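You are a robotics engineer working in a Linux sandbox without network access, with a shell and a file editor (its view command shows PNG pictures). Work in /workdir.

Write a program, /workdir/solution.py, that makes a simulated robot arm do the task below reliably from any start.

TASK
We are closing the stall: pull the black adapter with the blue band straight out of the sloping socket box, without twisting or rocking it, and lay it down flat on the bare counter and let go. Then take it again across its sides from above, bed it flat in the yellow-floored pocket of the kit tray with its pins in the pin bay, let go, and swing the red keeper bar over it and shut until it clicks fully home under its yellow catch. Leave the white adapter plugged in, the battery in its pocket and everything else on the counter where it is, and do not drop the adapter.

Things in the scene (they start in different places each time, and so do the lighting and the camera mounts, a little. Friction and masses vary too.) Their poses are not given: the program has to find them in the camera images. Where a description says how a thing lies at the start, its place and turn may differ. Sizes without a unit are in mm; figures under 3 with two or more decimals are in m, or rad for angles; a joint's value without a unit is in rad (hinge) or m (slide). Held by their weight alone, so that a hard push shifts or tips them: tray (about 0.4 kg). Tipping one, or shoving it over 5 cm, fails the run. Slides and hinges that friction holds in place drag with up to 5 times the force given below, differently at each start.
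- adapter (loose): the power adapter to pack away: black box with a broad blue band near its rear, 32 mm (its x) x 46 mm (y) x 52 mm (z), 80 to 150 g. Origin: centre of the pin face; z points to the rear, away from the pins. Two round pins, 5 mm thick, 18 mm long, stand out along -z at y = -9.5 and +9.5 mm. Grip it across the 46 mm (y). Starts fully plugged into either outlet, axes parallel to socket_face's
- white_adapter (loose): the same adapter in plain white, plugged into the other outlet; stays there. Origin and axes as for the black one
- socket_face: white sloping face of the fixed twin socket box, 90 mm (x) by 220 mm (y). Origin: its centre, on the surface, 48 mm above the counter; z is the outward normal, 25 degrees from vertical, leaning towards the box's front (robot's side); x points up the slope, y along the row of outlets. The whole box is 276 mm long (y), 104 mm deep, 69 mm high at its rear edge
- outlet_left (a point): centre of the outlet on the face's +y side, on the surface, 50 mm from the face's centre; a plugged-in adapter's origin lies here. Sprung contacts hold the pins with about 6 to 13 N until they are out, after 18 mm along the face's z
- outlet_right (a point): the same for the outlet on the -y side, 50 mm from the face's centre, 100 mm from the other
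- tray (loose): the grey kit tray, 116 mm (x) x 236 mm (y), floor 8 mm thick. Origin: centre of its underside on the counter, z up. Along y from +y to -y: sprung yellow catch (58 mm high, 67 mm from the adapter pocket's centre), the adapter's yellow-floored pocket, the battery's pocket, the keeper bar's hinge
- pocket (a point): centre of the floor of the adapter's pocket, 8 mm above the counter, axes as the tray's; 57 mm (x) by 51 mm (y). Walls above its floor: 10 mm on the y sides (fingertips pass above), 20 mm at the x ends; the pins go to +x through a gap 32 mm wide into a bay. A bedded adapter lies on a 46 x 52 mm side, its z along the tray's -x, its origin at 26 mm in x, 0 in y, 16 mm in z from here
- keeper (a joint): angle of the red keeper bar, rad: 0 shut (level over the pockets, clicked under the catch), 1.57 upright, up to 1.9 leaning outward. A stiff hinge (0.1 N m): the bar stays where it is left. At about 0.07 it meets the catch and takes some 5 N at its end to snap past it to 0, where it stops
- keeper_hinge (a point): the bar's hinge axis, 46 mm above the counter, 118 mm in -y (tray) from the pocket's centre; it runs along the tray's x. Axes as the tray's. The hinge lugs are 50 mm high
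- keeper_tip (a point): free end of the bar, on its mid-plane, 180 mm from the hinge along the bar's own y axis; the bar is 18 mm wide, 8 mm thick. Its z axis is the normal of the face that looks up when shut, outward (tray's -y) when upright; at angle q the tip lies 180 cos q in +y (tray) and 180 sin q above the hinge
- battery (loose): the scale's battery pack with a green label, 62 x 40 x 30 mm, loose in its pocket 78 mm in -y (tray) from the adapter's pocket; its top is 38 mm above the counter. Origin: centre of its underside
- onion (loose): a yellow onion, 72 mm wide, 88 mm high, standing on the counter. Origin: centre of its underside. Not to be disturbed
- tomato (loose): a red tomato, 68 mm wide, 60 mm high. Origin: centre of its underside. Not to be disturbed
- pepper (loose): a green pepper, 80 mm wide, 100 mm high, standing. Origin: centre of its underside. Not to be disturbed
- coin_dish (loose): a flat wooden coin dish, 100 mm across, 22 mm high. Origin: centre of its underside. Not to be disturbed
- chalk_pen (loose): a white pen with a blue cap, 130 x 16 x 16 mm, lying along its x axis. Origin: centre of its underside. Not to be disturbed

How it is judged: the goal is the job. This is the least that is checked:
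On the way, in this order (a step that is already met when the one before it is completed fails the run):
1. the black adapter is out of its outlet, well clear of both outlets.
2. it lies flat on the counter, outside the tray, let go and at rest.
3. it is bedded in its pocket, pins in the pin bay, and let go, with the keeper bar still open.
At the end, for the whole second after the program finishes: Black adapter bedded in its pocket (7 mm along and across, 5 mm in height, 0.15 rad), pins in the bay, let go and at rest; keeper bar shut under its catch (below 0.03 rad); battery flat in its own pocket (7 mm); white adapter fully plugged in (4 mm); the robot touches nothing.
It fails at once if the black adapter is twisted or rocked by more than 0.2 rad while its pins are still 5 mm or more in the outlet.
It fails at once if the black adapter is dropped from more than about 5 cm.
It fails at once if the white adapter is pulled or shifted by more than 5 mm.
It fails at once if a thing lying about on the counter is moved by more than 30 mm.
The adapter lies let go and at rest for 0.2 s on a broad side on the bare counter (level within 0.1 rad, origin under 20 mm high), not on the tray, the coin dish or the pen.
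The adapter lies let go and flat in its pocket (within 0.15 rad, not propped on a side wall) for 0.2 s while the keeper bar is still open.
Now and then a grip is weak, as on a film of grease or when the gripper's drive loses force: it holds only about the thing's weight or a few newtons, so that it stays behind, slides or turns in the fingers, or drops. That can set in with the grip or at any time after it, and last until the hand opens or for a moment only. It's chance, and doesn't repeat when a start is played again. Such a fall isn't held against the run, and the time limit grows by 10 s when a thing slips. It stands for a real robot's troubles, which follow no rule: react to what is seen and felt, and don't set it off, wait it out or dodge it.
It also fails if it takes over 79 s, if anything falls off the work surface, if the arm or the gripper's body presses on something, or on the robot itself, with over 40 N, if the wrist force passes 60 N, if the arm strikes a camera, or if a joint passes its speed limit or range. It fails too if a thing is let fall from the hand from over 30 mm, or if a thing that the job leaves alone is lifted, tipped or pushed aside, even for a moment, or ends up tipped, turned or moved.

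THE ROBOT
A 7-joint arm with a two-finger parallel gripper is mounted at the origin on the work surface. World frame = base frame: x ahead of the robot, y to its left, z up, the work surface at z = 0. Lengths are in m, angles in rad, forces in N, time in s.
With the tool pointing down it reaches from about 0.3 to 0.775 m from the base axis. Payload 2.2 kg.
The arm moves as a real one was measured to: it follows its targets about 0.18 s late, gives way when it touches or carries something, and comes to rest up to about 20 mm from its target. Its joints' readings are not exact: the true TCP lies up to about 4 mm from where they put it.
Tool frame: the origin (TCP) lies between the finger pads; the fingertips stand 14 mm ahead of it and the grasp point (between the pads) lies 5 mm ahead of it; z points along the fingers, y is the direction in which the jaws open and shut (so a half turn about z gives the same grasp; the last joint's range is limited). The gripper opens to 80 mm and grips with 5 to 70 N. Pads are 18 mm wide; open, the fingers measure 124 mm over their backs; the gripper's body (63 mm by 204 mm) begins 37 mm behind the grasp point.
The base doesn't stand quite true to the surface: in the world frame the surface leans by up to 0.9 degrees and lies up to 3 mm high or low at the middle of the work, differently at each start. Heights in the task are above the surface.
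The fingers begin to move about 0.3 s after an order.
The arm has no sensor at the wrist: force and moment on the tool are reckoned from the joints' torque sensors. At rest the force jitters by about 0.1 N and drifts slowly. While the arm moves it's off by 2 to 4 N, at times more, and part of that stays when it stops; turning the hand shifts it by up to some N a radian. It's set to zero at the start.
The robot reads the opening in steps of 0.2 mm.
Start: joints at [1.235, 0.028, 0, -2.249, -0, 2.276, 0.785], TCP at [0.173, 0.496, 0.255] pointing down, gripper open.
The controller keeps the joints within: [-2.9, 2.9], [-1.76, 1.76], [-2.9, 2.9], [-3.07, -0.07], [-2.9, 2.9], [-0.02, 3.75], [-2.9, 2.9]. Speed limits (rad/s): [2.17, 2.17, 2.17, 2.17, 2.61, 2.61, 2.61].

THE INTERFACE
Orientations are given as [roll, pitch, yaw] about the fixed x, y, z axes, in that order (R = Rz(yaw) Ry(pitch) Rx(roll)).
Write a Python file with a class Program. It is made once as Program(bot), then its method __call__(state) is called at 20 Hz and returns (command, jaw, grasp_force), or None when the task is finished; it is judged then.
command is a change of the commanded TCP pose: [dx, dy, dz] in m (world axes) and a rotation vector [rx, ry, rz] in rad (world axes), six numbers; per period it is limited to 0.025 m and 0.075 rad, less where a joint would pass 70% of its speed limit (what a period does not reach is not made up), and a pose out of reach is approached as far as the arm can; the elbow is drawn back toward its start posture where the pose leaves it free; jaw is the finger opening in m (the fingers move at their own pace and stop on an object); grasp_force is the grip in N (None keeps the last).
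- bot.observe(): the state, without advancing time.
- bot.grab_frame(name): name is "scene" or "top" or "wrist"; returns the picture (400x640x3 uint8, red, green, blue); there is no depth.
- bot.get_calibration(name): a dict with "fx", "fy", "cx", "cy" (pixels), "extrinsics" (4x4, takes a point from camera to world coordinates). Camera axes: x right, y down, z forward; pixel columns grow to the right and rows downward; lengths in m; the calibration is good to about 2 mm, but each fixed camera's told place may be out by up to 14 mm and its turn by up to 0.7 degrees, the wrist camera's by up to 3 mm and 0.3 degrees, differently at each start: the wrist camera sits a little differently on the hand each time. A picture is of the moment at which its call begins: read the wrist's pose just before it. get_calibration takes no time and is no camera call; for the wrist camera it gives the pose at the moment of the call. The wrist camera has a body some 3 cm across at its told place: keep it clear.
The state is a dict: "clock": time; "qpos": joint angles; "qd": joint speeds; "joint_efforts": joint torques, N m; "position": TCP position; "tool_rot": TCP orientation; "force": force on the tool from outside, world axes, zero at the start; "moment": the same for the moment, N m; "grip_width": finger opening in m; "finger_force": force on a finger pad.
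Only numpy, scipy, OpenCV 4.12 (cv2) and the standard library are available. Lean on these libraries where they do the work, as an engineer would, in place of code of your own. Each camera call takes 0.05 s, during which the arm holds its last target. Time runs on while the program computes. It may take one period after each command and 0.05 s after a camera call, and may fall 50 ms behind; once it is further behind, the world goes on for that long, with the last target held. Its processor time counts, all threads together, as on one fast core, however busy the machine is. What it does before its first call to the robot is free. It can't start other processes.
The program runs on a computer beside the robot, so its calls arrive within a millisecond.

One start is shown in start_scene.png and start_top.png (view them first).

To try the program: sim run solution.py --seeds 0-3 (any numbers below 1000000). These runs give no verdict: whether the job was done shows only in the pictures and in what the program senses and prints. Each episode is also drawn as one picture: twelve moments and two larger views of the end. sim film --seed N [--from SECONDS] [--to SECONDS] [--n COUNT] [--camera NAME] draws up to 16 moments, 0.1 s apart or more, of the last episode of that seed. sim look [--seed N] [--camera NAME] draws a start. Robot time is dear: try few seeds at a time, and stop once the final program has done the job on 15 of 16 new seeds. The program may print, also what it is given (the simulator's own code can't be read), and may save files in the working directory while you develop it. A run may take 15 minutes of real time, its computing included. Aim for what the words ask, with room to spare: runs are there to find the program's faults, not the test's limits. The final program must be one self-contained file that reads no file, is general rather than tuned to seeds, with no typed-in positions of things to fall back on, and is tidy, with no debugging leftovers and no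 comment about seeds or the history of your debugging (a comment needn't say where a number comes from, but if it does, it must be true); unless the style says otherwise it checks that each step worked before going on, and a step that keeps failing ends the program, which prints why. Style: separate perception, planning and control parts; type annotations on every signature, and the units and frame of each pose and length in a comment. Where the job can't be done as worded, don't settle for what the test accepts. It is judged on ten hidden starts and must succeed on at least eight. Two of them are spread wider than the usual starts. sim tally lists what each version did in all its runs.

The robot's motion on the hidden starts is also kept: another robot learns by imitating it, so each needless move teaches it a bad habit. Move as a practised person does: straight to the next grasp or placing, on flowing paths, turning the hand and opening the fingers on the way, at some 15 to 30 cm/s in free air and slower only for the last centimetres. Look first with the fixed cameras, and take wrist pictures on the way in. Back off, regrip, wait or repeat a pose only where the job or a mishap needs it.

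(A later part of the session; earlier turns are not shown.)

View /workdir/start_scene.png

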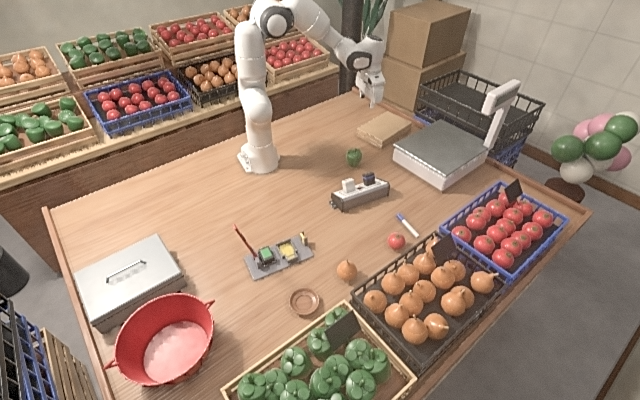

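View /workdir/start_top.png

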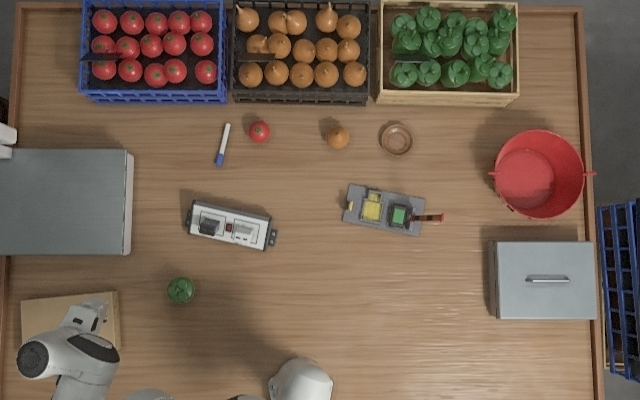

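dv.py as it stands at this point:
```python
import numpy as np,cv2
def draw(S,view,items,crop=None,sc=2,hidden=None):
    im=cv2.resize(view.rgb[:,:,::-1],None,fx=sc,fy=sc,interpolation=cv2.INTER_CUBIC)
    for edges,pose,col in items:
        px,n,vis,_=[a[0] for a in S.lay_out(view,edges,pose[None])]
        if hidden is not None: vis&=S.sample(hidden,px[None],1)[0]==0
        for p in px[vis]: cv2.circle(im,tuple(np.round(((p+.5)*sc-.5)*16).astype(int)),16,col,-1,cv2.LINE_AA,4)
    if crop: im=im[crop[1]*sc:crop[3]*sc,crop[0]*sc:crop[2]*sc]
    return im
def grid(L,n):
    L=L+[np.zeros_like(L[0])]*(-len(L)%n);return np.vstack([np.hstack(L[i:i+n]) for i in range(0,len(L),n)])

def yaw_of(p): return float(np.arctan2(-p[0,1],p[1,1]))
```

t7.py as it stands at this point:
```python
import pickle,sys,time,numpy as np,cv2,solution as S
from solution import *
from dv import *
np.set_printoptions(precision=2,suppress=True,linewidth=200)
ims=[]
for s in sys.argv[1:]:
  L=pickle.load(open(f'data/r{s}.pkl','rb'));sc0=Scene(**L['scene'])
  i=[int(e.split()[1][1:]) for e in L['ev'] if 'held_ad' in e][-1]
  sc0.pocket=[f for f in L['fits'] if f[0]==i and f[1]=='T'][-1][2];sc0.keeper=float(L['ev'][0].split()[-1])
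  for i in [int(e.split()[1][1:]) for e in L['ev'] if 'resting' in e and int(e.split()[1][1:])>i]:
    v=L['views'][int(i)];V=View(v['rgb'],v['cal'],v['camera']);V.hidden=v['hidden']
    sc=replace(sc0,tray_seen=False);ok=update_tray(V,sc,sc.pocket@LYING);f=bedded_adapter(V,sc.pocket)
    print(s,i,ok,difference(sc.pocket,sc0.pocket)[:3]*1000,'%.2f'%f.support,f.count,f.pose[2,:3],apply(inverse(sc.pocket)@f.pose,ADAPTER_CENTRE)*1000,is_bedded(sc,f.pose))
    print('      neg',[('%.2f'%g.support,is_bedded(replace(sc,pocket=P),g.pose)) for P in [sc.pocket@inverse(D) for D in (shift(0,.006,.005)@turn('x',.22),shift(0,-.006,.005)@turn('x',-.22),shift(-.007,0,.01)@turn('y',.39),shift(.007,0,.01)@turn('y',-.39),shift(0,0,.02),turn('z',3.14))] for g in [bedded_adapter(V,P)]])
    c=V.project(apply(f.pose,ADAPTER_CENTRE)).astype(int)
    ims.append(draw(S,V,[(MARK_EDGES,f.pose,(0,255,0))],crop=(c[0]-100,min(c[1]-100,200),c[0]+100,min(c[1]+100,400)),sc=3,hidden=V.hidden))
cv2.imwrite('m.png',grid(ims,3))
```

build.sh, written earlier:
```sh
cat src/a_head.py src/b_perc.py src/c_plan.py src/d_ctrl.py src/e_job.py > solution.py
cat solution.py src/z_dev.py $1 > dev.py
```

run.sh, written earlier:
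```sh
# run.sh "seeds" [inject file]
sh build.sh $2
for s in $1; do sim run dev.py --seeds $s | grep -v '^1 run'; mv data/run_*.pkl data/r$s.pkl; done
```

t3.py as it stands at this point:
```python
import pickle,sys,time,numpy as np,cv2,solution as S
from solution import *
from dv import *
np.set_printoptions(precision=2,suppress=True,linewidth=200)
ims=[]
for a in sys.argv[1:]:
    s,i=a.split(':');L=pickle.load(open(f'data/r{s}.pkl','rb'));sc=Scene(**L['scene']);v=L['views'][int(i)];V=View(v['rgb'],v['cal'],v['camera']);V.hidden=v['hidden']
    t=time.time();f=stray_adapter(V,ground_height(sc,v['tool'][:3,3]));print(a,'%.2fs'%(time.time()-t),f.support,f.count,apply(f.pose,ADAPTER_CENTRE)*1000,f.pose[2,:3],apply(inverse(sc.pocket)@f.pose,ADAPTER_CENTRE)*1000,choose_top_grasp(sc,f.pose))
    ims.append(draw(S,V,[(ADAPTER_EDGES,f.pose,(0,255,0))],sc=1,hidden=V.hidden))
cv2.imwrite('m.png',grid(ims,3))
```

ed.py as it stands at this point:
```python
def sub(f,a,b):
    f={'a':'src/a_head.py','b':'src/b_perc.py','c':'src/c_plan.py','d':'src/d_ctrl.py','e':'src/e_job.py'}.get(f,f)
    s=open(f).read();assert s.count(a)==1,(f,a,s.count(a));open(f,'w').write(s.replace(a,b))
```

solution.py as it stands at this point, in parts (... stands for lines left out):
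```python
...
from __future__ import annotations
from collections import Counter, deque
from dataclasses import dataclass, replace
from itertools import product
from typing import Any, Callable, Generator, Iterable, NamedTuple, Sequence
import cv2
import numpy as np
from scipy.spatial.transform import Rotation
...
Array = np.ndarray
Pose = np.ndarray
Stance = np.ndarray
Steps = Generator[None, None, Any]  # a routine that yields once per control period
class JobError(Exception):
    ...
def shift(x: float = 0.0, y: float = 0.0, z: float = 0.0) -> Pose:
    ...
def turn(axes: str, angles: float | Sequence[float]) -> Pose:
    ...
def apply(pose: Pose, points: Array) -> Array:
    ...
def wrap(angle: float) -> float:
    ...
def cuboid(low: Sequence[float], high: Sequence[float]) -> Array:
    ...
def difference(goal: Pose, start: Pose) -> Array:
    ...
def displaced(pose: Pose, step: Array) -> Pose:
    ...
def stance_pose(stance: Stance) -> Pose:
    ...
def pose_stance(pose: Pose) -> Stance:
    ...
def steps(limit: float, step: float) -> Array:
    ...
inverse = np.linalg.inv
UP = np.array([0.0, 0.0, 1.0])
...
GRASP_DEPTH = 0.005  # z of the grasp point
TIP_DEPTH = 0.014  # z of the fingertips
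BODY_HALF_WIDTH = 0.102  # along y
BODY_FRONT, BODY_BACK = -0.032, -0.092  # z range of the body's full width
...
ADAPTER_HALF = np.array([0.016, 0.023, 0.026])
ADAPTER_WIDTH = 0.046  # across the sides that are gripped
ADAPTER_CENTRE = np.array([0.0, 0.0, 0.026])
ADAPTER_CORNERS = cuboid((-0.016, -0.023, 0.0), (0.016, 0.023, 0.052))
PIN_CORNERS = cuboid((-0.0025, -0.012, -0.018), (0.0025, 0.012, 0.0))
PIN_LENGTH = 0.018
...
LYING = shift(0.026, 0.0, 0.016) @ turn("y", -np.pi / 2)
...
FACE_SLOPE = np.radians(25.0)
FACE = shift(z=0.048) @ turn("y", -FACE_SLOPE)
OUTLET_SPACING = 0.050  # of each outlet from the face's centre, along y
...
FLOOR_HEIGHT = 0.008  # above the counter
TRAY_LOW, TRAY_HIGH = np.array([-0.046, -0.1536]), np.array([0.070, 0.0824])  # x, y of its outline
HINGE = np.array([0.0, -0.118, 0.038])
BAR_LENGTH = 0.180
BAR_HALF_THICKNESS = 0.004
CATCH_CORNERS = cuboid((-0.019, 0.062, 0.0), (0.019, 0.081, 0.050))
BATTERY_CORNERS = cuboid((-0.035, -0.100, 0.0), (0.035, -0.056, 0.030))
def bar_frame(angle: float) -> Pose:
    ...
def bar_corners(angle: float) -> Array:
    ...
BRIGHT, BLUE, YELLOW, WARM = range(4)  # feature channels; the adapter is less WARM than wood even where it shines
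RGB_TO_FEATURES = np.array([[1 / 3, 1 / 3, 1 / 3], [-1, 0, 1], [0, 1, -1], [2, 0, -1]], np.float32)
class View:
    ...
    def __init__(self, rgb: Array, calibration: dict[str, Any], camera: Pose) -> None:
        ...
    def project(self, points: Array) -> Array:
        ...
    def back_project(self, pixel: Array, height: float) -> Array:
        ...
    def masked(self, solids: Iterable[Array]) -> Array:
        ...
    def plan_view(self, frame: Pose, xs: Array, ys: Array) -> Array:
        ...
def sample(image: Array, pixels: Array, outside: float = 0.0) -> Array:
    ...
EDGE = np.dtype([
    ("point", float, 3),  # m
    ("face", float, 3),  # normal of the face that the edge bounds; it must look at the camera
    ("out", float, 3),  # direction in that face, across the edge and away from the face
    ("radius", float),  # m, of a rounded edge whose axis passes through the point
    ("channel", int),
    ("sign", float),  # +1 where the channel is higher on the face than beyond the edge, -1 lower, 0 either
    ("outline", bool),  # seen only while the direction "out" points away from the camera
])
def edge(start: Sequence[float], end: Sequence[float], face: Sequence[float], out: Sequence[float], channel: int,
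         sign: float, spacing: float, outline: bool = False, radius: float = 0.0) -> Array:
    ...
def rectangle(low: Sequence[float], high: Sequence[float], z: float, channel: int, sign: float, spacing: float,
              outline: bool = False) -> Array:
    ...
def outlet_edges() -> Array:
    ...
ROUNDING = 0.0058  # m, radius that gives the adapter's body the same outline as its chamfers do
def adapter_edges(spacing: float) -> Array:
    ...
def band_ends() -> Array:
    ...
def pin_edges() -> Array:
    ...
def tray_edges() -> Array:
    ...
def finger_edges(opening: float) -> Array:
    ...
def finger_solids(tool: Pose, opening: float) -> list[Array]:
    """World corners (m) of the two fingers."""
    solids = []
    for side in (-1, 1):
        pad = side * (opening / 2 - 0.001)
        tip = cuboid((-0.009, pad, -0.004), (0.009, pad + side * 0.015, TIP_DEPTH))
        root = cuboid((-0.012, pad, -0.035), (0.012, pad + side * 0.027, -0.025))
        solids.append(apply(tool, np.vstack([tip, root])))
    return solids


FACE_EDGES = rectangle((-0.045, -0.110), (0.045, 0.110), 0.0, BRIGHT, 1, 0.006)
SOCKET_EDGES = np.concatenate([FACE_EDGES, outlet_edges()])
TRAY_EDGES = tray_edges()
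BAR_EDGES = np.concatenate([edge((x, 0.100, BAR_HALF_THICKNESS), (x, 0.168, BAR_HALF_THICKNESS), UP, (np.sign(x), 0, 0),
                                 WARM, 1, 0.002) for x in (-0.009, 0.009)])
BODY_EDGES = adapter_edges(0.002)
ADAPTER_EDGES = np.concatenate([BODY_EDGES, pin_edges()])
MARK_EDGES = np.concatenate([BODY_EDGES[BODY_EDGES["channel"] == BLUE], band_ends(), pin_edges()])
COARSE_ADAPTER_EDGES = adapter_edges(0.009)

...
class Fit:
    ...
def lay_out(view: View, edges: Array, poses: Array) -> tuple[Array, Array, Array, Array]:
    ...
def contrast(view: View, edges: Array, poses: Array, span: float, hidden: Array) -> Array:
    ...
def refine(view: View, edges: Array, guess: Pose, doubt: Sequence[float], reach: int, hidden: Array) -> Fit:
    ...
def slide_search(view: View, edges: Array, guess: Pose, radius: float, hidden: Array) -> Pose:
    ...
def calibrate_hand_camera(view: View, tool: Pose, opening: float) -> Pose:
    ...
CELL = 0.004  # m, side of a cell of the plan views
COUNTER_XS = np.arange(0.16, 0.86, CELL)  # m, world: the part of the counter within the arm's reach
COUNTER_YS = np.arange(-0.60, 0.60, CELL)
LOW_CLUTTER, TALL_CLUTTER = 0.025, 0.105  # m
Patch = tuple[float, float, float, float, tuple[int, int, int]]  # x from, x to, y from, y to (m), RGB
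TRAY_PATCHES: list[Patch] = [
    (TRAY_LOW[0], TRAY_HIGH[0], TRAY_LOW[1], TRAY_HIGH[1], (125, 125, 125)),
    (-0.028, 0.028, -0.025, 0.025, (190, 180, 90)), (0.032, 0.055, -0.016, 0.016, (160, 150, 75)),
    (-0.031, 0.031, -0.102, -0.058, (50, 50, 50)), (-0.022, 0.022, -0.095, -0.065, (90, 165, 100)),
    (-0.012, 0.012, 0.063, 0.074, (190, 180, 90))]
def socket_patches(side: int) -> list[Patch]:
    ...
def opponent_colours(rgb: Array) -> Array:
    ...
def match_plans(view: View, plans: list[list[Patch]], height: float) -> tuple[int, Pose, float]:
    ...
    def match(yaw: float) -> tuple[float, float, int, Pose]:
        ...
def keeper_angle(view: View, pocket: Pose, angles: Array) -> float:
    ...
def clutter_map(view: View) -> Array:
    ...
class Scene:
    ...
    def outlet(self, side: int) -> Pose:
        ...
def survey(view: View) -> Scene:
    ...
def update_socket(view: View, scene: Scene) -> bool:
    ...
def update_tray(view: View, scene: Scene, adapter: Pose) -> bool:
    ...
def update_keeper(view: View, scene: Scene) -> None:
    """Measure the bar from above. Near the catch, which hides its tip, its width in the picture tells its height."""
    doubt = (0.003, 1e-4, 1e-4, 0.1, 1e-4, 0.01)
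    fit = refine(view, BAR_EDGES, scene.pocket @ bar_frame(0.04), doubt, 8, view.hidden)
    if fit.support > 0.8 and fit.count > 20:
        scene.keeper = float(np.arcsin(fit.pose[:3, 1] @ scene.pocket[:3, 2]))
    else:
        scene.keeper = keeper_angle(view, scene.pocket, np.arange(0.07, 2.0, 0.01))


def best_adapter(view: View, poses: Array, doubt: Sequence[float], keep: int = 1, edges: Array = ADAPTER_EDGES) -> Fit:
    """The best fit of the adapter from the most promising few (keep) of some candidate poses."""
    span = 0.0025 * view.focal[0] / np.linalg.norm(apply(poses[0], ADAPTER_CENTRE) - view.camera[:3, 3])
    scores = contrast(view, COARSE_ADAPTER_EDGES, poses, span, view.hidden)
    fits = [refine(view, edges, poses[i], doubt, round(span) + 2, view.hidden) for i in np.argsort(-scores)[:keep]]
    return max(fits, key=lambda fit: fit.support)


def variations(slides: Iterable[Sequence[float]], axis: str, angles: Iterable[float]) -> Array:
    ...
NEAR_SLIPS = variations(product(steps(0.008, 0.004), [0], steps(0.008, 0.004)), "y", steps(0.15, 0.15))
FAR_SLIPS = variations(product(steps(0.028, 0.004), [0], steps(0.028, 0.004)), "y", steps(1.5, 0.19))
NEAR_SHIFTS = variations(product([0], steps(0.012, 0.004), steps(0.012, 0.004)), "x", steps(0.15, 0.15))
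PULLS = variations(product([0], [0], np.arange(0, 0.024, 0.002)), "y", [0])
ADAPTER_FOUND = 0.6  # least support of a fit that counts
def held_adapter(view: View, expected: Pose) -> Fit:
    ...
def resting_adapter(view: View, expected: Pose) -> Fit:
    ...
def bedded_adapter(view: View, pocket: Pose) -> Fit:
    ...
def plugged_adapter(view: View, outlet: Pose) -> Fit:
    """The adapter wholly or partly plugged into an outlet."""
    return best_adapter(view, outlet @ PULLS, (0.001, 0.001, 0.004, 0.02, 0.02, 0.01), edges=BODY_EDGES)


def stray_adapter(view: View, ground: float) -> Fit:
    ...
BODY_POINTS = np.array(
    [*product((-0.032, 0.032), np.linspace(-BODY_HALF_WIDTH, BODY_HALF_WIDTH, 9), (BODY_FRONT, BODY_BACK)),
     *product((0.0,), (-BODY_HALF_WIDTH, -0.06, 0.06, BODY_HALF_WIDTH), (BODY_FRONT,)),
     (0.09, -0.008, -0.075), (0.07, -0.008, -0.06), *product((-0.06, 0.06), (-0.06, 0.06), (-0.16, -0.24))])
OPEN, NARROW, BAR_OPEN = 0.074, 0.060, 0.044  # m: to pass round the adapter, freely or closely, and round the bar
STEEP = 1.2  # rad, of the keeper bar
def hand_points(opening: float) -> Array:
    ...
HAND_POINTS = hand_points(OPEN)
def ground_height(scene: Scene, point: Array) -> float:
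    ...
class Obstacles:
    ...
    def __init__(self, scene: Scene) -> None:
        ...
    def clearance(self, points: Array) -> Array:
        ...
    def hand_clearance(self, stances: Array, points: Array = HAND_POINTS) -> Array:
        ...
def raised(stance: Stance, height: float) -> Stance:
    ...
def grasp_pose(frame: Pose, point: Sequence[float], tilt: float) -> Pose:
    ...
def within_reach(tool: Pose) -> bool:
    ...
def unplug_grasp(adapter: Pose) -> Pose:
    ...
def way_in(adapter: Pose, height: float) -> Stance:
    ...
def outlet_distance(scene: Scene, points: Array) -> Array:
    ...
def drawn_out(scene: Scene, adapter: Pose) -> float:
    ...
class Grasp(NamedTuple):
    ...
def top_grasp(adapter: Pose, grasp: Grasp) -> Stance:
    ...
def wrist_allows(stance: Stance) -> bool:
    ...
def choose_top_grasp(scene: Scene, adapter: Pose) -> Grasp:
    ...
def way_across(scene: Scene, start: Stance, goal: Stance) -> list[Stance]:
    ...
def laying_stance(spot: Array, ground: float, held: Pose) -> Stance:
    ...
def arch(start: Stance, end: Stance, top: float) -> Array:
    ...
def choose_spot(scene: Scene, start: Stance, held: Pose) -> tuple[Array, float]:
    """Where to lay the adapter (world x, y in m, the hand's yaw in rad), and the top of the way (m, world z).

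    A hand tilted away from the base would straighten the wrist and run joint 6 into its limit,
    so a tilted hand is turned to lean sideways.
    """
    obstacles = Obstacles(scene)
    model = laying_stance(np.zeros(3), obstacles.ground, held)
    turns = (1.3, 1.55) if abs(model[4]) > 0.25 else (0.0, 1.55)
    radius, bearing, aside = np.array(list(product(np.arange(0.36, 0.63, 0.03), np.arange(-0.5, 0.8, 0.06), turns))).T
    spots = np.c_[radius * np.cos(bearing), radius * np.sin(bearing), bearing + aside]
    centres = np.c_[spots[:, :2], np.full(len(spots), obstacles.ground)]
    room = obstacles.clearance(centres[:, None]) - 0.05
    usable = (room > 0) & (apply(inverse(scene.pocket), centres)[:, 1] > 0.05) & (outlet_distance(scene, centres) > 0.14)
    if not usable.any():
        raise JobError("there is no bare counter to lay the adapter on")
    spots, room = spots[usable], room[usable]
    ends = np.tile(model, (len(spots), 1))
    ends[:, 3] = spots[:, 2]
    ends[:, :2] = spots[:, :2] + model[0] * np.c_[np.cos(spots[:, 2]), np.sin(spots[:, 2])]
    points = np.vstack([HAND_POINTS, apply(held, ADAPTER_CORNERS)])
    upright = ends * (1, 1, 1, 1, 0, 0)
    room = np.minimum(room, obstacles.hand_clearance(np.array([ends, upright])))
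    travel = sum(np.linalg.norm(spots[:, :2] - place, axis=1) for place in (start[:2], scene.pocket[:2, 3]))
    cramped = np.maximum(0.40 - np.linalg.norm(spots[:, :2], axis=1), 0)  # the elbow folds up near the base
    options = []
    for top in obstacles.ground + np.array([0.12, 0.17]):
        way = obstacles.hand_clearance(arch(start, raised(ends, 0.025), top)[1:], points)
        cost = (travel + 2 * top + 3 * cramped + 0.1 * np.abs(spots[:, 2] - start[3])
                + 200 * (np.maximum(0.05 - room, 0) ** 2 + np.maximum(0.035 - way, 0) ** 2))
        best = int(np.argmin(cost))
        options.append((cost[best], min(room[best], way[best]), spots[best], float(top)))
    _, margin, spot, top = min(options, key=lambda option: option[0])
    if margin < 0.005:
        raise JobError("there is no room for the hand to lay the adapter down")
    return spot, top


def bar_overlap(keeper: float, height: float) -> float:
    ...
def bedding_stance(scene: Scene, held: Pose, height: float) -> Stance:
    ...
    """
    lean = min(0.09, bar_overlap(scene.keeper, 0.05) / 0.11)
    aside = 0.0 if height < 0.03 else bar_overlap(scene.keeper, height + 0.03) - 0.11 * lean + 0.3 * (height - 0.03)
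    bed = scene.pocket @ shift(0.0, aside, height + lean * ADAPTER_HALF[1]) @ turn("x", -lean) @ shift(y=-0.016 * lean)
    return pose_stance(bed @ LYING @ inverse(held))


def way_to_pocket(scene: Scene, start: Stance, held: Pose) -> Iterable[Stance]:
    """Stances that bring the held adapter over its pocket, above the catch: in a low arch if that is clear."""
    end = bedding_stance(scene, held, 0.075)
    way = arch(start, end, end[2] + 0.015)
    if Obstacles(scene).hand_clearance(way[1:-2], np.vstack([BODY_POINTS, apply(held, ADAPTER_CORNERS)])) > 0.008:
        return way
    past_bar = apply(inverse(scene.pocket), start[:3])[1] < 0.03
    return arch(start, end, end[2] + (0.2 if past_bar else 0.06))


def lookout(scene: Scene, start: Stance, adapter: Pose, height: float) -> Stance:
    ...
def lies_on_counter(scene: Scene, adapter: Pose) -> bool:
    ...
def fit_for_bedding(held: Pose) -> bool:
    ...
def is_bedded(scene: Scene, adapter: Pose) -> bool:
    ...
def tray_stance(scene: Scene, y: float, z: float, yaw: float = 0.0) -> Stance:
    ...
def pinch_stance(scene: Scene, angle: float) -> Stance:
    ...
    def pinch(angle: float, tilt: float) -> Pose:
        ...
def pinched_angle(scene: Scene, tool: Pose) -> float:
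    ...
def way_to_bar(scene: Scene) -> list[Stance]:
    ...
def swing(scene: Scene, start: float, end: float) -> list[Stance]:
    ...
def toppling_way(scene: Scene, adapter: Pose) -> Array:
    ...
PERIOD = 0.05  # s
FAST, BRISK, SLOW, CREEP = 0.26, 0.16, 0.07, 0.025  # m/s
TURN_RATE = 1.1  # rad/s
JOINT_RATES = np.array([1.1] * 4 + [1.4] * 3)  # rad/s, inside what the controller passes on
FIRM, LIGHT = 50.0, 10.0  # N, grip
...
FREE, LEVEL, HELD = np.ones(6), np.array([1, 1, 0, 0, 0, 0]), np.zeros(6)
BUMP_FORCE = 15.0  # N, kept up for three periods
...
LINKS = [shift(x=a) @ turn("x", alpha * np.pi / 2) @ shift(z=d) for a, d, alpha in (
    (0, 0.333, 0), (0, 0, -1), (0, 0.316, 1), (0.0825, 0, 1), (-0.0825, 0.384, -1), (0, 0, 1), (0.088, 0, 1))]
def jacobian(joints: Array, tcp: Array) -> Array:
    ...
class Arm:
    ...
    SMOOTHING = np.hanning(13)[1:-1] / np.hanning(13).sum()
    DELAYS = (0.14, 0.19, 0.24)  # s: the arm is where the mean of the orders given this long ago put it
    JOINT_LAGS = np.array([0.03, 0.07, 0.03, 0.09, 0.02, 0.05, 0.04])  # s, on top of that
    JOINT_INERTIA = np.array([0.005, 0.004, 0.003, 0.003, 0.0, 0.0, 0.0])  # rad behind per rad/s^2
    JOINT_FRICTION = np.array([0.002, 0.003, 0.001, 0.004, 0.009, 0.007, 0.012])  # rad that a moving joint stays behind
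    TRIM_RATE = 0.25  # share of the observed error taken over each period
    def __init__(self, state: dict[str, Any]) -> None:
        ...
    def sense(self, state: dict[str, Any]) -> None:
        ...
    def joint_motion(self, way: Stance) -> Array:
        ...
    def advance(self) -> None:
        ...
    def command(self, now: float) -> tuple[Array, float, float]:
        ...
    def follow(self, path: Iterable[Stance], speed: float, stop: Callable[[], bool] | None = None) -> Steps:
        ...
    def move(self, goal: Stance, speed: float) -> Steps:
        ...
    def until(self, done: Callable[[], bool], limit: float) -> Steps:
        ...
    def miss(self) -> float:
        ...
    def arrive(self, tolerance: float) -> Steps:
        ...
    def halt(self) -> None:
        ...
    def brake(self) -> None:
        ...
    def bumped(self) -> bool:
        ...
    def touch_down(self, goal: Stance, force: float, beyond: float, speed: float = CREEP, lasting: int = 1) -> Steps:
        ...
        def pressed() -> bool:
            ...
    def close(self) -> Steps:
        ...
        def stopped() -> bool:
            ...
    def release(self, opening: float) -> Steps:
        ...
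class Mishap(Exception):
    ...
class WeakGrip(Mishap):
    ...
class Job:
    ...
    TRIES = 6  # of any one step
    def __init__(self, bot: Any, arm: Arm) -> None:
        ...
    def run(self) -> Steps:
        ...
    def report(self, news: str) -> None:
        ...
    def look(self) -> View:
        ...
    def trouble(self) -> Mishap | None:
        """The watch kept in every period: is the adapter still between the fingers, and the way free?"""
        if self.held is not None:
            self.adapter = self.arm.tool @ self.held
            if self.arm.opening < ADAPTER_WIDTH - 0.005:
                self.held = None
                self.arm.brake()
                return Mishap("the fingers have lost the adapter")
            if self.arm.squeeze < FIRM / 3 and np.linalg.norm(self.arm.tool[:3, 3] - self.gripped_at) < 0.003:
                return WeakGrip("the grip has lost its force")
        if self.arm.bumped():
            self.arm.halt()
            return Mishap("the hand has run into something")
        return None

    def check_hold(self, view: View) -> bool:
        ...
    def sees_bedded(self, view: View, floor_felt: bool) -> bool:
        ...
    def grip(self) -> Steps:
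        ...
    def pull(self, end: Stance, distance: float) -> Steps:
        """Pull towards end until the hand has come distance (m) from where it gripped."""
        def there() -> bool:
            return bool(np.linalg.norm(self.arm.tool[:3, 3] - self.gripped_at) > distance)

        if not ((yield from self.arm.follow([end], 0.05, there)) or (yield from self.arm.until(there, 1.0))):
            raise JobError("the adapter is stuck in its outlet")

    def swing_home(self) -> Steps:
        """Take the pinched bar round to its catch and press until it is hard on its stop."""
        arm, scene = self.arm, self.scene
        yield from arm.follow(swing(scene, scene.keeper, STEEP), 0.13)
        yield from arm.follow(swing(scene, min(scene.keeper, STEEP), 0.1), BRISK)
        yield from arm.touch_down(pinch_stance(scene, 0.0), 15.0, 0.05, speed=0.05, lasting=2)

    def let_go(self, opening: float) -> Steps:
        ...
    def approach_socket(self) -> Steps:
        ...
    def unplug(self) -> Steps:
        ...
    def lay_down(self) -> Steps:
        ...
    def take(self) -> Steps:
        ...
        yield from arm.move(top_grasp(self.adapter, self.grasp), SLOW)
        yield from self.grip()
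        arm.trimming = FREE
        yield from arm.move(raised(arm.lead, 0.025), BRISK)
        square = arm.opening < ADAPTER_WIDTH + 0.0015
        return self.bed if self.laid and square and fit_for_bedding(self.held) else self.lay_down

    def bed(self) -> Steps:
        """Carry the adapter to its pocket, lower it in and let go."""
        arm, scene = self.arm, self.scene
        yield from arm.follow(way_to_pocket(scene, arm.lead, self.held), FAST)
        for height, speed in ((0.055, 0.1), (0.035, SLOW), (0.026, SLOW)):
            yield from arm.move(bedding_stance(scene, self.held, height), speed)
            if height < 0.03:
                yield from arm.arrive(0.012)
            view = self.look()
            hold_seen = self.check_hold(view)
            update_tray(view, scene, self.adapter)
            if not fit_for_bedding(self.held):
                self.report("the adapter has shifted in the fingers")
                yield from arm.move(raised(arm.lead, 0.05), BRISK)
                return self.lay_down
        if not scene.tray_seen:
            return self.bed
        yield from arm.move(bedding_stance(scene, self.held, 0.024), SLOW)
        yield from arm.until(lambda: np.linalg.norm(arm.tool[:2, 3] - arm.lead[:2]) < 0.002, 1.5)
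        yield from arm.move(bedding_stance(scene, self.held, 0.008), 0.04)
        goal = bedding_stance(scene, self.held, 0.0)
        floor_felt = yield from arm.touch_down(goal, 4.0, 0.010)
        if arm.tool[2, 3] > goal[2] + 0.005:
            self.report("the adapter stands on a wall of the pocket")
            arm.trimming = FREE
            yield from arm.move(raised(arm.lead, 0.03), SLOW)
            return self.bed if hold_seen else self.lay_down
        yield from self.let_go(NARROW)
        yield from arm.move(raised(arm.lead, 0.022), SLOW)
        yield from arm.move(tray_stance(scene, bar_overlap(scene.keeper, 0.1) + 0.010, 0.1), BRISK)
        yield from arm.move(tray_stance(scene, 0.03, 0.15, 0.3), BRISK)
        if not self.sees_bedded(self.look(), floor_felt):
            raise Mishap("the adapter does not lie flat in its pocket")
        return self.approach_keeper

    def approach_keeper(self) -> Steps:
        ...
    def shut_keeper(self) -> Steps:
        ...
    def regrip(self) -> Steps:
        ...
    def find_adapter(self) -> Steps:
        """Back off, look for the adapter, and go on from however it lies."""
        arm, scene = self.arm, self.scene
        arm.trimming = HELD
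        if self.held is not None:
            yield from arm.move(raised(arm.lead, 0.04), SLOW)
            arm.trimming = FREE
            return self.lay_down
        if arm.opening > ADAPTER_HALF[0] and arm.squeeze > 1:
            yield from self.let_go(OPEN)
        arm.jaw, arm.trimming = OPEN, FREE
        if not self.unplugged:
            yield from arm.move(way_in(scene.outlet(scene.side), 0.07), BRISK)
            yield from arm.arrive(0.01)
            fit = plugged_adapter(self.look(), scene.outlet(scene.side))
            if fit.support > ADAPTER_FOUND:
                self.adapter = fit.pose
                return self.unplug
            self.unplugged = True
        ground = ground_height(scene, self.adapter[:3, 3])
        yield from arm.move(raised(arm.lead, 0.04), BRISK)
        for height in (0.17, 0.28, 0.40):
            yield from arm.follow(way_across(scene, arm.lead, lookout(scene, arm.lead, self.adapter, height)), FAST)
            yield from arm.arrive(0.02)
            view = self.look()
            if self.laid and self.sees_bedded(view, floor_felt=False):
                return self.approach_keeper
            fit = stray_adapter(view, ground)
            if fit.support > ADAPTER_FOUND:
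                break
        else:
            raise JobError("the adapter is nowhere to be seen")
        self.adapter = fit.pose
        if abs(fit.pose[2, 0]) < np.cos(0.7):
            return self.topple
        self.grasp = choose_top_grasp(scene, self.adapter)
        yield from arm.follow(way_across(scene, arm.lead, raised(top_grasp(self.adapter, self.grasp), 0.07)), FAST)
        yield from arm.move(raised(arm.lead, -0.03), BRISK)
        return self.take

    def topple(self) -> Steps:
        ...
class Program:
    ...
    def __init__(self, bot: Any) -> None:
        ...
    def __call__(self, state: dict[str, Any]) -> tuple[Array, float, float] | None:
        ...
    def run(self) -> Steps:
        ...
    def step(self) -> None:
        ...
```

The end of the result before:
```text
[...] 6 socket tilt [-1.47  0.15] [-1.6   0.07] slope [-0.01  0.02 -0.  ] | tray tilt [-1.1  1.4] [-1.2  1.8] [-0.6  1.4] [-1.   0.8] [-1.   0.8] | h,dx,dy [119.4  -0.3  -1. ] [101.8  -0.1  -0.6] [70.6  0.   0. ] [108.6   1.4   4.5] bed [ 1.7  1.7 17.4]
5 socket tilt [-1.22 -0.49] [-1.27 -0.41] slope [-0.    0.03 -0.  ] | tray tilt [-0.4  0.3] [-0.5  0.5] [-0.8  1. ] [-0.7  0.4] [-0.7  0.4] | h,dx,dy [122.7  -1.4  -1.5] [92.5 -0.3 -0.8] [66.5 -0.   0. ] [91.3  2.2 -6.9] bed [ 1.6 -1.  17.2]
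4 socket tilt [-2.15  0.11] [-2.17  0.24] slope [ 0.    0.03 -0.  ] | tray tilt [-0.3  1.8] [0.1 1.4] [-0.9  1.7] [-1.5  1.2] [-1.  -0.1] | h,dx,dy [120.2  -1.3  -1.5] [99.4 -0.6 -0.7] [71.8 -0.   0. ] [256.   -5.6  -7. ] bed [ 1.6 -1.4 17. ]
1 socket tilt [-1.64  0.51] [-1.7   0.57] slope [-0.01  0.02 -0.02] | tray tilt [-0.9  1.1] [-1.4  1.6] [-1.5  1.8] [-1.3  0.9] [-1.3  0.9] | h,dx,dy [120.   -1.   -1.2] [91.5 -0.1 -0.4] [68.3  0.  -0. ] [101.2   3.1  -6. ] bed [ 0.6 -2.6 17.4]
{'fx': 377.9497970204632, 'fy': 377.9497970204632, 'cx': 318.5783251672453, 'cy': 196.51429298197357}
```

```bash
cd /workdir; cat > t11.py <<'E'
import pickle,sys,numpy as np,solution as S,cv2
from solution import *
from dv import *
np.set_printoptions(precision=3,suppress=True,linewidth=220)
L=pickle.load(open('data/r101.pkl','rb'));v=L['views'][3];w=View(v['rgb'],v['cal'],v['camera']);w.hidden=v['hidden'];P=[f for f in L['fits'] if f[0]==3 and f[1]=='S'][-1][2]@shift(y=-.05)
print([round(best_adapter(w,P@PULLS,(0.001, 0.001, 0.004, 0.02, 0.02, 0.01),k,BODY_EDGES).support,2) for k in(1,2,3)],plugged_adapter(w,P).support)
ims=[]
for a in sys.argv[1:]:
  s,k=(a+':-1').split(':')[:2];L=pickle.load(open(f'data/r{s}.pkl','rb'));sc=Scene(**L['scene']);v=L['views'][int(k)];w=View(v['rgb'],v['cal'],v['camera']);w.hidden=v['hidden']
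  sc.keeper=0;sc.tray_seen=False;sc.pocket=shift(.004,.005)@sc.pocket;R=[];_r=S.refine
  def rr(*a):R.append(_r(*a));return R[-1]
  S.refine=rr;ok=update_tray(w,sc,sc.pocket@LYING);t=max(R,key=lambda r:r.support);update_keeper(w,sc);S.refine=_r
  print(a,ok,'%.2f/%d'%(t.support,t.count),(sc.pocket-L['scene']['pocket'])[:3,3]*1000,'bar %.2f/%d'%(R[-1].support,R[-1].count),'%.3f'%sc.keeper)
  c=w.project(apply(sc.pocket,[0,.04,.04])).astype(int)
  ims.append(draw(S,w,[(BAR_EDGES,R[-1].pose,(0,255,0))],crop=(c[0]-70,140,c[0]+70,400),sc=2));cv2.putText(ims[-1],a,(5,20),0,.7,(255,255,255),2)
cv2.imwrite('m.png',grid(ims,7))
E
python3 t11.py 102 25 24 23 22 21 20 8:17 8 7 6 5 4 2
```

View /workdir/m.png

```text
[0.58, 0.87, 0.87] 0.578125
102 True 0.83/49 [-0.159 -0.104  0.367] bar 0.84/57 -0.034
25 True 0.81/51 [-0.144 -0.181  0.427] bar 1.00/68 -0.002
24 True 0.96/51 [-0.036 -0.065  0.321] bar 0.99/67 -0.013
23 True 0.77/53 [-0.213  0.051  0.712] bar 1.00/68 -0.002
22 True 0.90/57 [-0.063 -0.015  0.24 ] bar 0.99/67 0.001
21 True 0.90/61 [-0.025 -0.007  0.154] bar 0.93/63 0.004
20 True 0.85/58 [ 0.171 -0.384  0.306] bar 0.99/67 -0.008
8:17 True 0.93/52 [-2.742  0.947 -0.052] bar 0.82/49 0.090
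8 True 0.86/54 [-0.17  -0.111  0.196] bar 0.91/62 -0.029
7 True 1.00/42 [ 0.031 -0.013 -0.056] bar 0.96/51 0.001
6 True 0.96/65 [-0.133 -0.007  0.42 ] bar 0.97/66 0.006
5 True 1.00/53 [-0.027 -0.038  0.2  ] bar 0.94/64 -0.007
4 True 0.97/60 [-0.115 -0.074  0.361] bar 0.96/65 0.001
2 True 0.96/51 [-0.033 -0.026  0.139] bar 1.00/60 -0.012
```

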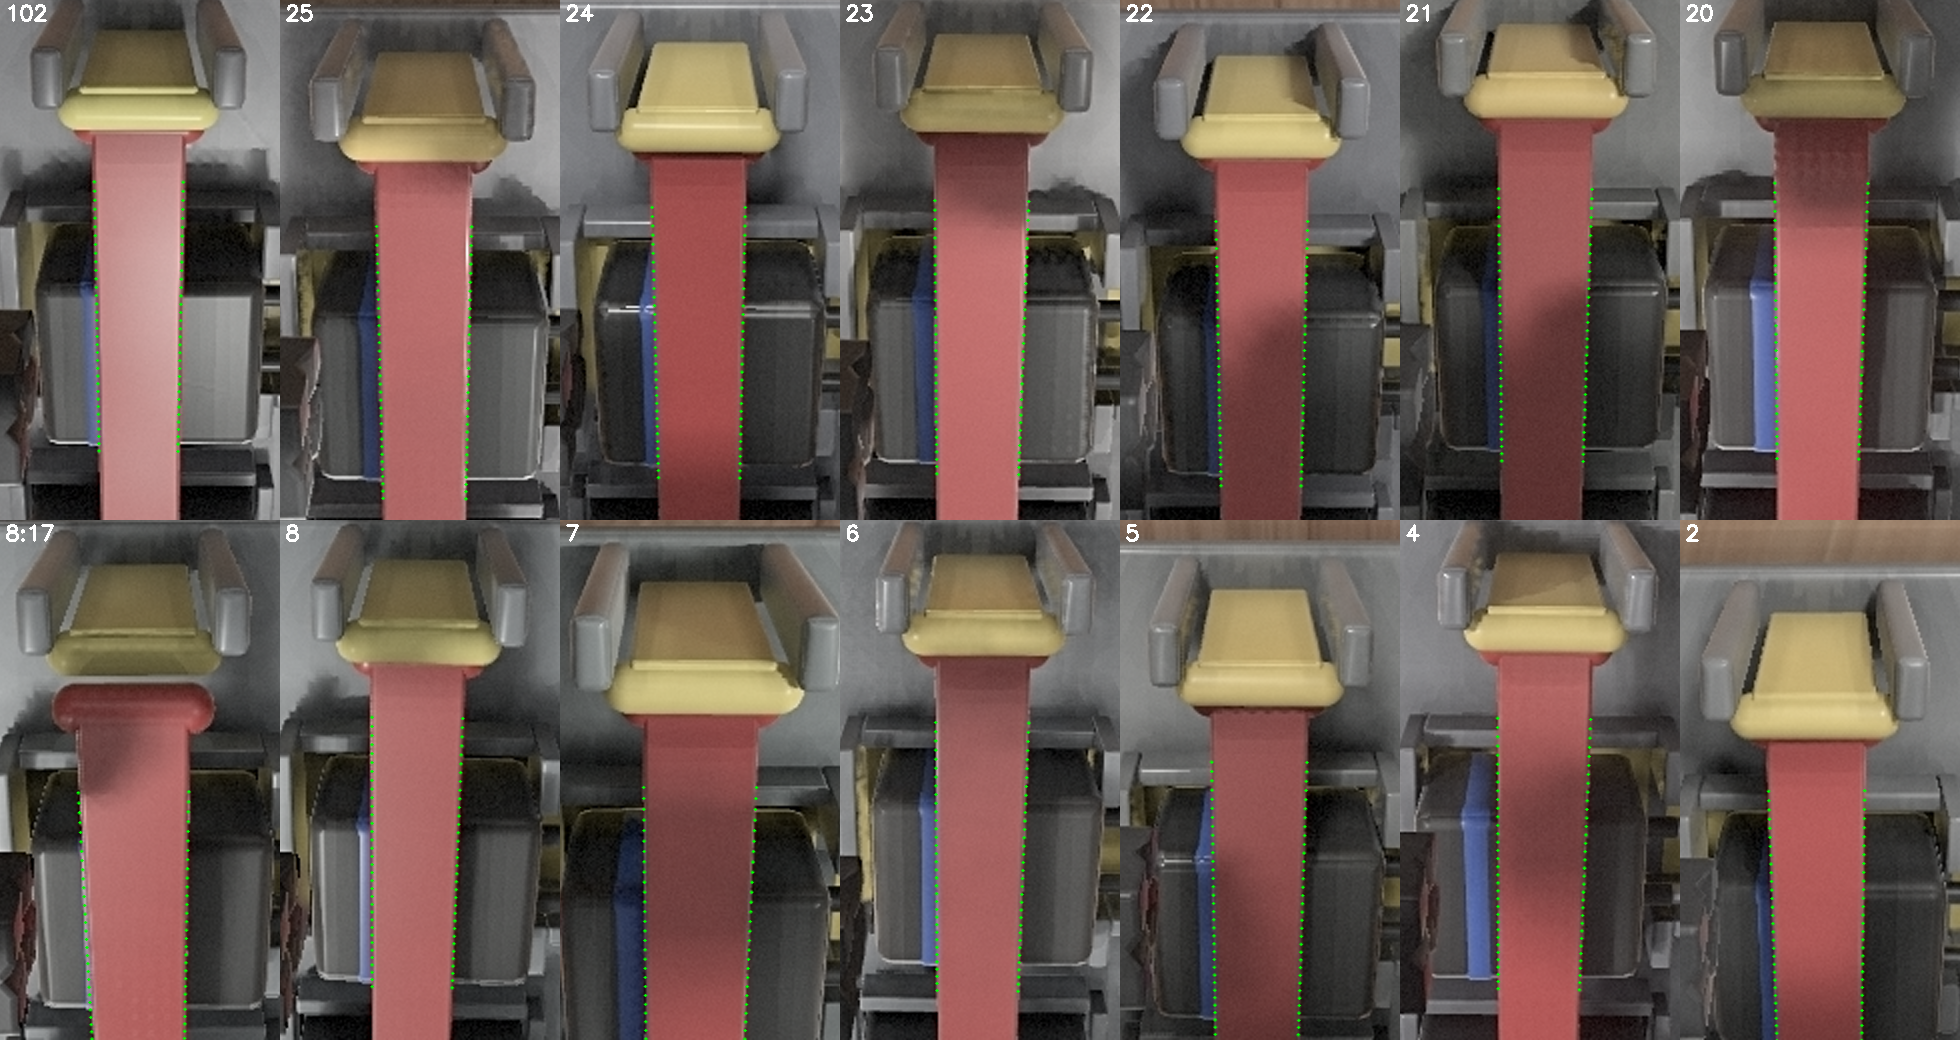

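```bash
cd /workdir; python3 - <<'E'
from ed import sub
sub('b',"WARM, 1, 0.002) for x in","BLUE, -1, 0.002) for x in")
sub('b',"if fit.support > 0.8 and fit.count > 20:","if fit.support > 0.65 and fit.count > 20:")
sub('b',"0.02, 0.02, 0.01), edges=BODY_EDGES)","0.02, 0.02, 0.01), 3, BODY_EDGES)")
sub('b',"keep: int = 1, edges","keep: int, edges")
sub('c',"""    usable = (room > 0) & (apply(inverse(scene.pocket), centres)[:, 1] > 0.05) & (outlet_distance(scene, centres) > 0.14)
""","""    away_from_bar = apply(inverse(scene.pocket), centres)[:, 1] > 0.05
    usable = (room > 0) & away_from_bar & (outlet_distance(scene, centres) > 0.14)
""")
sub('c','''def way_to_pocket(''','''def parallax_error(sightings: list[Array], descent: float) -> Array:
    """Level shift (m, world) by which the pocket will still seem to move as the hand comes descent (m) further down.

    A small tilt of the wrist camera makes it drift steadily. Each sighting is the pocket's world x, y and the
    TCP's world z (m).
    """
    change = sightings[-1] - sightings[0] if sightings else np.zeros(3)
    if change[2] > -0.025:
        return np.zeros(3)
    return np.r_[np.clip(change[:2] / -change[2], -0.04, 0.04) * descent, 0.0]


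def way_to_pocket(''')
s=open('src/e_job.py').read();a=s.index('    def bed(self)');b=s.index('        yield from self.let_go(NARROW)')
s=s[:a]+'''    def bed(self) -> Steps:
        """Carry the adapter to its pocket, measuring both on the way down, lower it in and let go."""
        arm, scene = self.arm, self.scene
        yield from arm.follow(way_to_pocket(scene, arm.lead, self.held), FAST)
        sightings = []
        for height, speed in ((0.055, 0.1), (0.035, SLOW), (0.026, SLOW)):
            yield from arm.move(bedding_stance(scene, self.held, height), speed)
            if height < 0.03:
                yield from arm.arrive(0.012)
            view = self.look()
            self.check_hold(view)
            if update_tray(view, scene, self.adapter):
                sightings.append(np.r_[scene.pocket[:2, 3], arm.tool[2, 3]])
            if not fit_for_bedding(self.held):
                self.report("the adapter has shifted in the fingers")
                yield from arm.move(raised(arm.lead, 0.05), BRISK)
                return self.lay_down
        if not sightings:
            scene.tray_seen = False
            return self.bed
        scene.pocket = shift(*parallax_error(sightings, 0.03)) @ scene.pocket
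        floor_felt = yield from self.lower_in()
'''+s[b:]
s=s.replace('''    def swing_home(''','''    def lower_in(self) -> Steps:
        """Lower the adapter into its pocket, feeling to either side of a wall it meets; whether the floor was felt."""
        arm, scene = self.arm, self.scene
        centred = goal = bedding_stance(scene, self.held, 0.0)
        height = 0.024
        for side in (1, -1, 0):
            yield from arm.move(raised(goal, height), SLOW)
            yield from arm.until(lambda: np.linalg.norm(arm.tool[:2, 3] - arm.lead[:2]) < 0.0015, 1.5)
            yield from arm.move(raised(goal, 0.008), 0.04)
            felt = yield from arm.touch_down(goal, 4.0, 0.010)
            short = arm.tool[2, 3] - goal[2]
            if short < 0.005:
                return felt
            self.report("the adapter stands on a wall of the pocket")
            arm.trimming, height = FREE, short + 0.006
            across_wall = scene.pocket[:3, 1 if short < 0.015 else 0]  # the side walls are the low ones
            goal = centred + np.r_[0.0025 * side * across_wall, 0, 0, 0]
        raise Mishap("the adapter does not go into its pocket")

    def swing_home(''')
open('src/e_job.py','w').write(s)
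sub('e','''        if self.held is not None:
            yield from arm.move(raised(arm.lead, 0.04), SLOW)
            arm.trimming = FREE
''','''        if self.held is not None:
            yield from arm.move(raised(arm.lead, 0.05), SLOW)
            arm.trimming = FREE
''')
sub('e','"""Back off, look for the adapter, and go on from however it lies."""','"""Back off. An adapter still held is laid down afresh; one that is not is sought and taken as it lies."""')
E
sh build.sh; awk 'length>120' solution.py; python3 t11.py 102 25 24 23 22 21 20 8:17 8 7 6 5 4 2; python3 t7.py 20 21 22 23 8 | grep -v neg; python3 t1.py | head -16 | cut -c1-90
cat > inj2.py <<'E'

_pe=parallax_error
def parallax_error(*a):
    r=_pe(*a);print('parallax',r);return r+np.array([0,0.0035,0])
E
sh run.sh 101 | grep -v -e drawn -e printed; sh run.sh 26 inj2.py | grep -v -e drawn -e printed; python3 sm.py 101 26
```

View /workdir/m.png

```text
[0.58, 0.87, 0.87] 0.8671875
102 True 0.83/49 [-0.159 -0.104  0.367] bar 1.00/68 0.013
25 True 0.81/51 [-0.144 -0.181  0.427] bar 0.97/66 0.002
24 True 0.96/51 [-0.036 -0.065  0.321] bar 1.00/68 -0.015
23 True 0.77/53 [-0.213  0.051  0.712] bar 1.00/68 -0.007
22 True 0.90/57 [-0.063 -0.015  0.24 ] bar 1.00/68 -0.002
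21 True 0.90/61 [-0.025 -0.007  0.154] bar 1.00/68 0.002
20 True 0.85/58 [ 0.171 -0.384  0.306] bar 0.99/67 -0.005
8:17 True 0.93/52 [-2.742  0.947 -0.052] bar 0.94/58 0.072
8 True 0.86/54 [-0.17  -0.111  0.196] bar 1.00/68 -0.005
7 True 1.00/42 [ 0.031 -0.013 -0.056] bar 1.00/54 -0.005
6 True 0.96/65 [-0.133 -0.007  0.42 ] bar 1.00/68 -0.005
5 True 1.00/53 [-0.027 -0.038  0.2  ] bar 1.00/68 -0.009
4 True 0.97/60 [-0.115 -0.074  0.361] bar 0.81/55 0.022
2 True 0.96/51 [-0.033 -0.026  0.139] bar 1.00/60 -0.011
20 11 True [-0.04 -2.    2.03] 0.82 79 [ 1.   -0.03  0.03] [-0.26 -2.25 17.35] True
21 13 True [ 0.07  1.75 -3.52] 0.73 70 [ 1.   -0.01  0.05] [ 1.78 -1.78 18.62] True
21 14 True [-1.23 -3.24 -1.7 ] 0.79 83 [1.   0.01 0.02] [ 2.44 -1.81 16.77] True
22 11 True [-0.13 -0.32 -0.33] 0.85 72 [ 1.   -0.01  0.04] [ 1.52 -2.87 16.38] True
22 12 True [-0.31 -4.89  2.15] 0.85 89 [ 1.   -0.    0.01] [ 2.56 -2.56 15.74] True
23 11 True [-0.42  0.26 -1.14] 0.79 76 [ 1.   -0.01  0.03] [ 0.26 -2.47 17.25] True
8 16 True [-0.17  0.61  0.2 ] 0.87 74 [ 1.   -0.01  0.04] [ 1.59 -2.12 15.93] True
0 0.34 [456.2 307.9] -0.32 -1 [ 410.1 -255.7] 0.21 q=1.48 0.74 0.84 [-1.3  1.4 -0.2] 0.88
1 0.28 [438.  308.7] 0.28 -1 [ 574.6 -241.7] -0.22 q=1.53 0.69 0.84 [-1.2 -2.1  0.4] 0.88
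2 0.29 [512.2 328.4] -0.24 -1 [491.1 -91.5] 0.28 q=1.65 0.70 0.79 [-2.   0.6  0.9] 0.98
3 0.27 [465.7 206.5] 0.04 -1 [ 558.4 -230.9] -0.13 q=1.84 0.67 0.84 [ 0.8  0.5 -0.7] 0.98
4 0.28 [624.4 137.2] -0.28 -1 [ 475.7 -181.4] 0.27 q=1.84 0.77 0.84 [0.8 0.3 3.1] 0.98
5 0.26 [530.1 166.6] -0.12 1 [ 478.8 -255.2] -0.08 q=1.54 0.78 0.86 [2.2 0.8 2.3] 0.87
6 0.27 [469.2 292. ] -0.08 1 [ 434.2 -121.3] -0.25 q=1.42 0.78 0.86 [ 0.3  1.2 -1.4] 0.96
7 0.29 [566.3 172.9] -0.16 -1 [ 441.8 -284.7] 0.31 q=1.50 0.69 0.85 [-0.1 -0.9  0.7] 0.88
8 0.30 [505.2 230.5] 0.16 1 [ 477.  -151.2] -0.16 q=1.50 0.75 0.84 [-0.9 -1.3  0.8] 0.81
9 0.28 [607.5 174.1] 0.16 1 [612.6 -98.4] -0.12 q=1.74 0.71 0.85 [ 0.3  1.3 -0.2] 0.98
10 0.30 [547.5 253.9] -0.24 -1 [465.1 -90. ] -0.22 q=1.80 0.75 0.85 [-1.5 -1.5  1.8] 0.88
11 0.29 [520.6 137.9] -0.28 1 [ 537.6 -208.8] 0.11 q=1.50 0.76 0.84 [-2.1  0.8  1.6] 0.96
12 0.30 [520.2 311.8] -0.20 -1 [ 422.7 -255.5] -0.02 q=1.83 0.75 0.80 [ 1.3  0.1 -1.2] 1.0
13 0.25 [554.1 232.1] -0.12 -1 [ 543.2 -235.1] 0.01 q=1.77 0.73 0.83 [ 0.2  1.6 -0.7] 0.92
14 0.25 [449.7 179.3] 0.24 1 [ 592.8 -118.8] -0.15 q=1.81 0.74 0.84 [-1.   1.1  0.1] 0.98
15 0.27 [511.4 207.1] -0.28 1 [ 437.4 -264.2] -0.06 q=1.84 0.73 0.83 [ 1.  -2.4 -1.4] 0.92
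seed 101: ran (26.52 s, 0.23 s of it while the program computed)
  peaks (forces smoothed over 0.04 s; joint_speed as a share of its limit): {'wrist_N': 24.41, 'joint_speed': 0.65}
    Done: the adapter is packed and the keeper bar is shut.
seed 26: ran (26.46 s, 0.26 s of it while the program computed)
  peaks (forces smoothed over 0.04 s; joint_speed as a share of its limit): {'wrist_N': 21.41, 'joint_speed': 0.66}
    parallax [0.00038888 0.0012     0.        ]
    Done: the adapter is packed and the keeper bar is shut.
101 T 25.0 q ['1.589', '-0.00'] tray moved [ 3.  -0.7] -0.3deg bed [ 1.8 -2.4  1.3] 0.2deg dF {'approa': 4.7, 'unplug': 5.2, 'lay_do': 4.3, 'take': 2.8, 'bed': 4.4, 'shut_k': 22.3}
     update_soc .96 .97 .96 | plugged_ad .97 .97 | held_adapt .87 .93 .74 .72 .72 | resting_ad .82 | update_tra .69 .64 .71 .53 .74 | bedded_ada .82
26 T 25.0 q ['1.814', '-0.00'] tray moved [ 2.3 -3.7] -0.8deg bed [-1.   2.6  4.6] 0.1deg dF {'approa': 4.4, 'unplug': 6.6, 'lay_do': 3.1, 'take': 3.6, 'bed': 4.6, 'shut_k': 20.7}
     update_soc .82 .92 .74 | plugged_ad .60 .93 | held_adapt .95 .91 .78 .82 .85 | resting_ad .76 | update_tra .47 .69 .71 .56 .25 | bedded_ada .62
```

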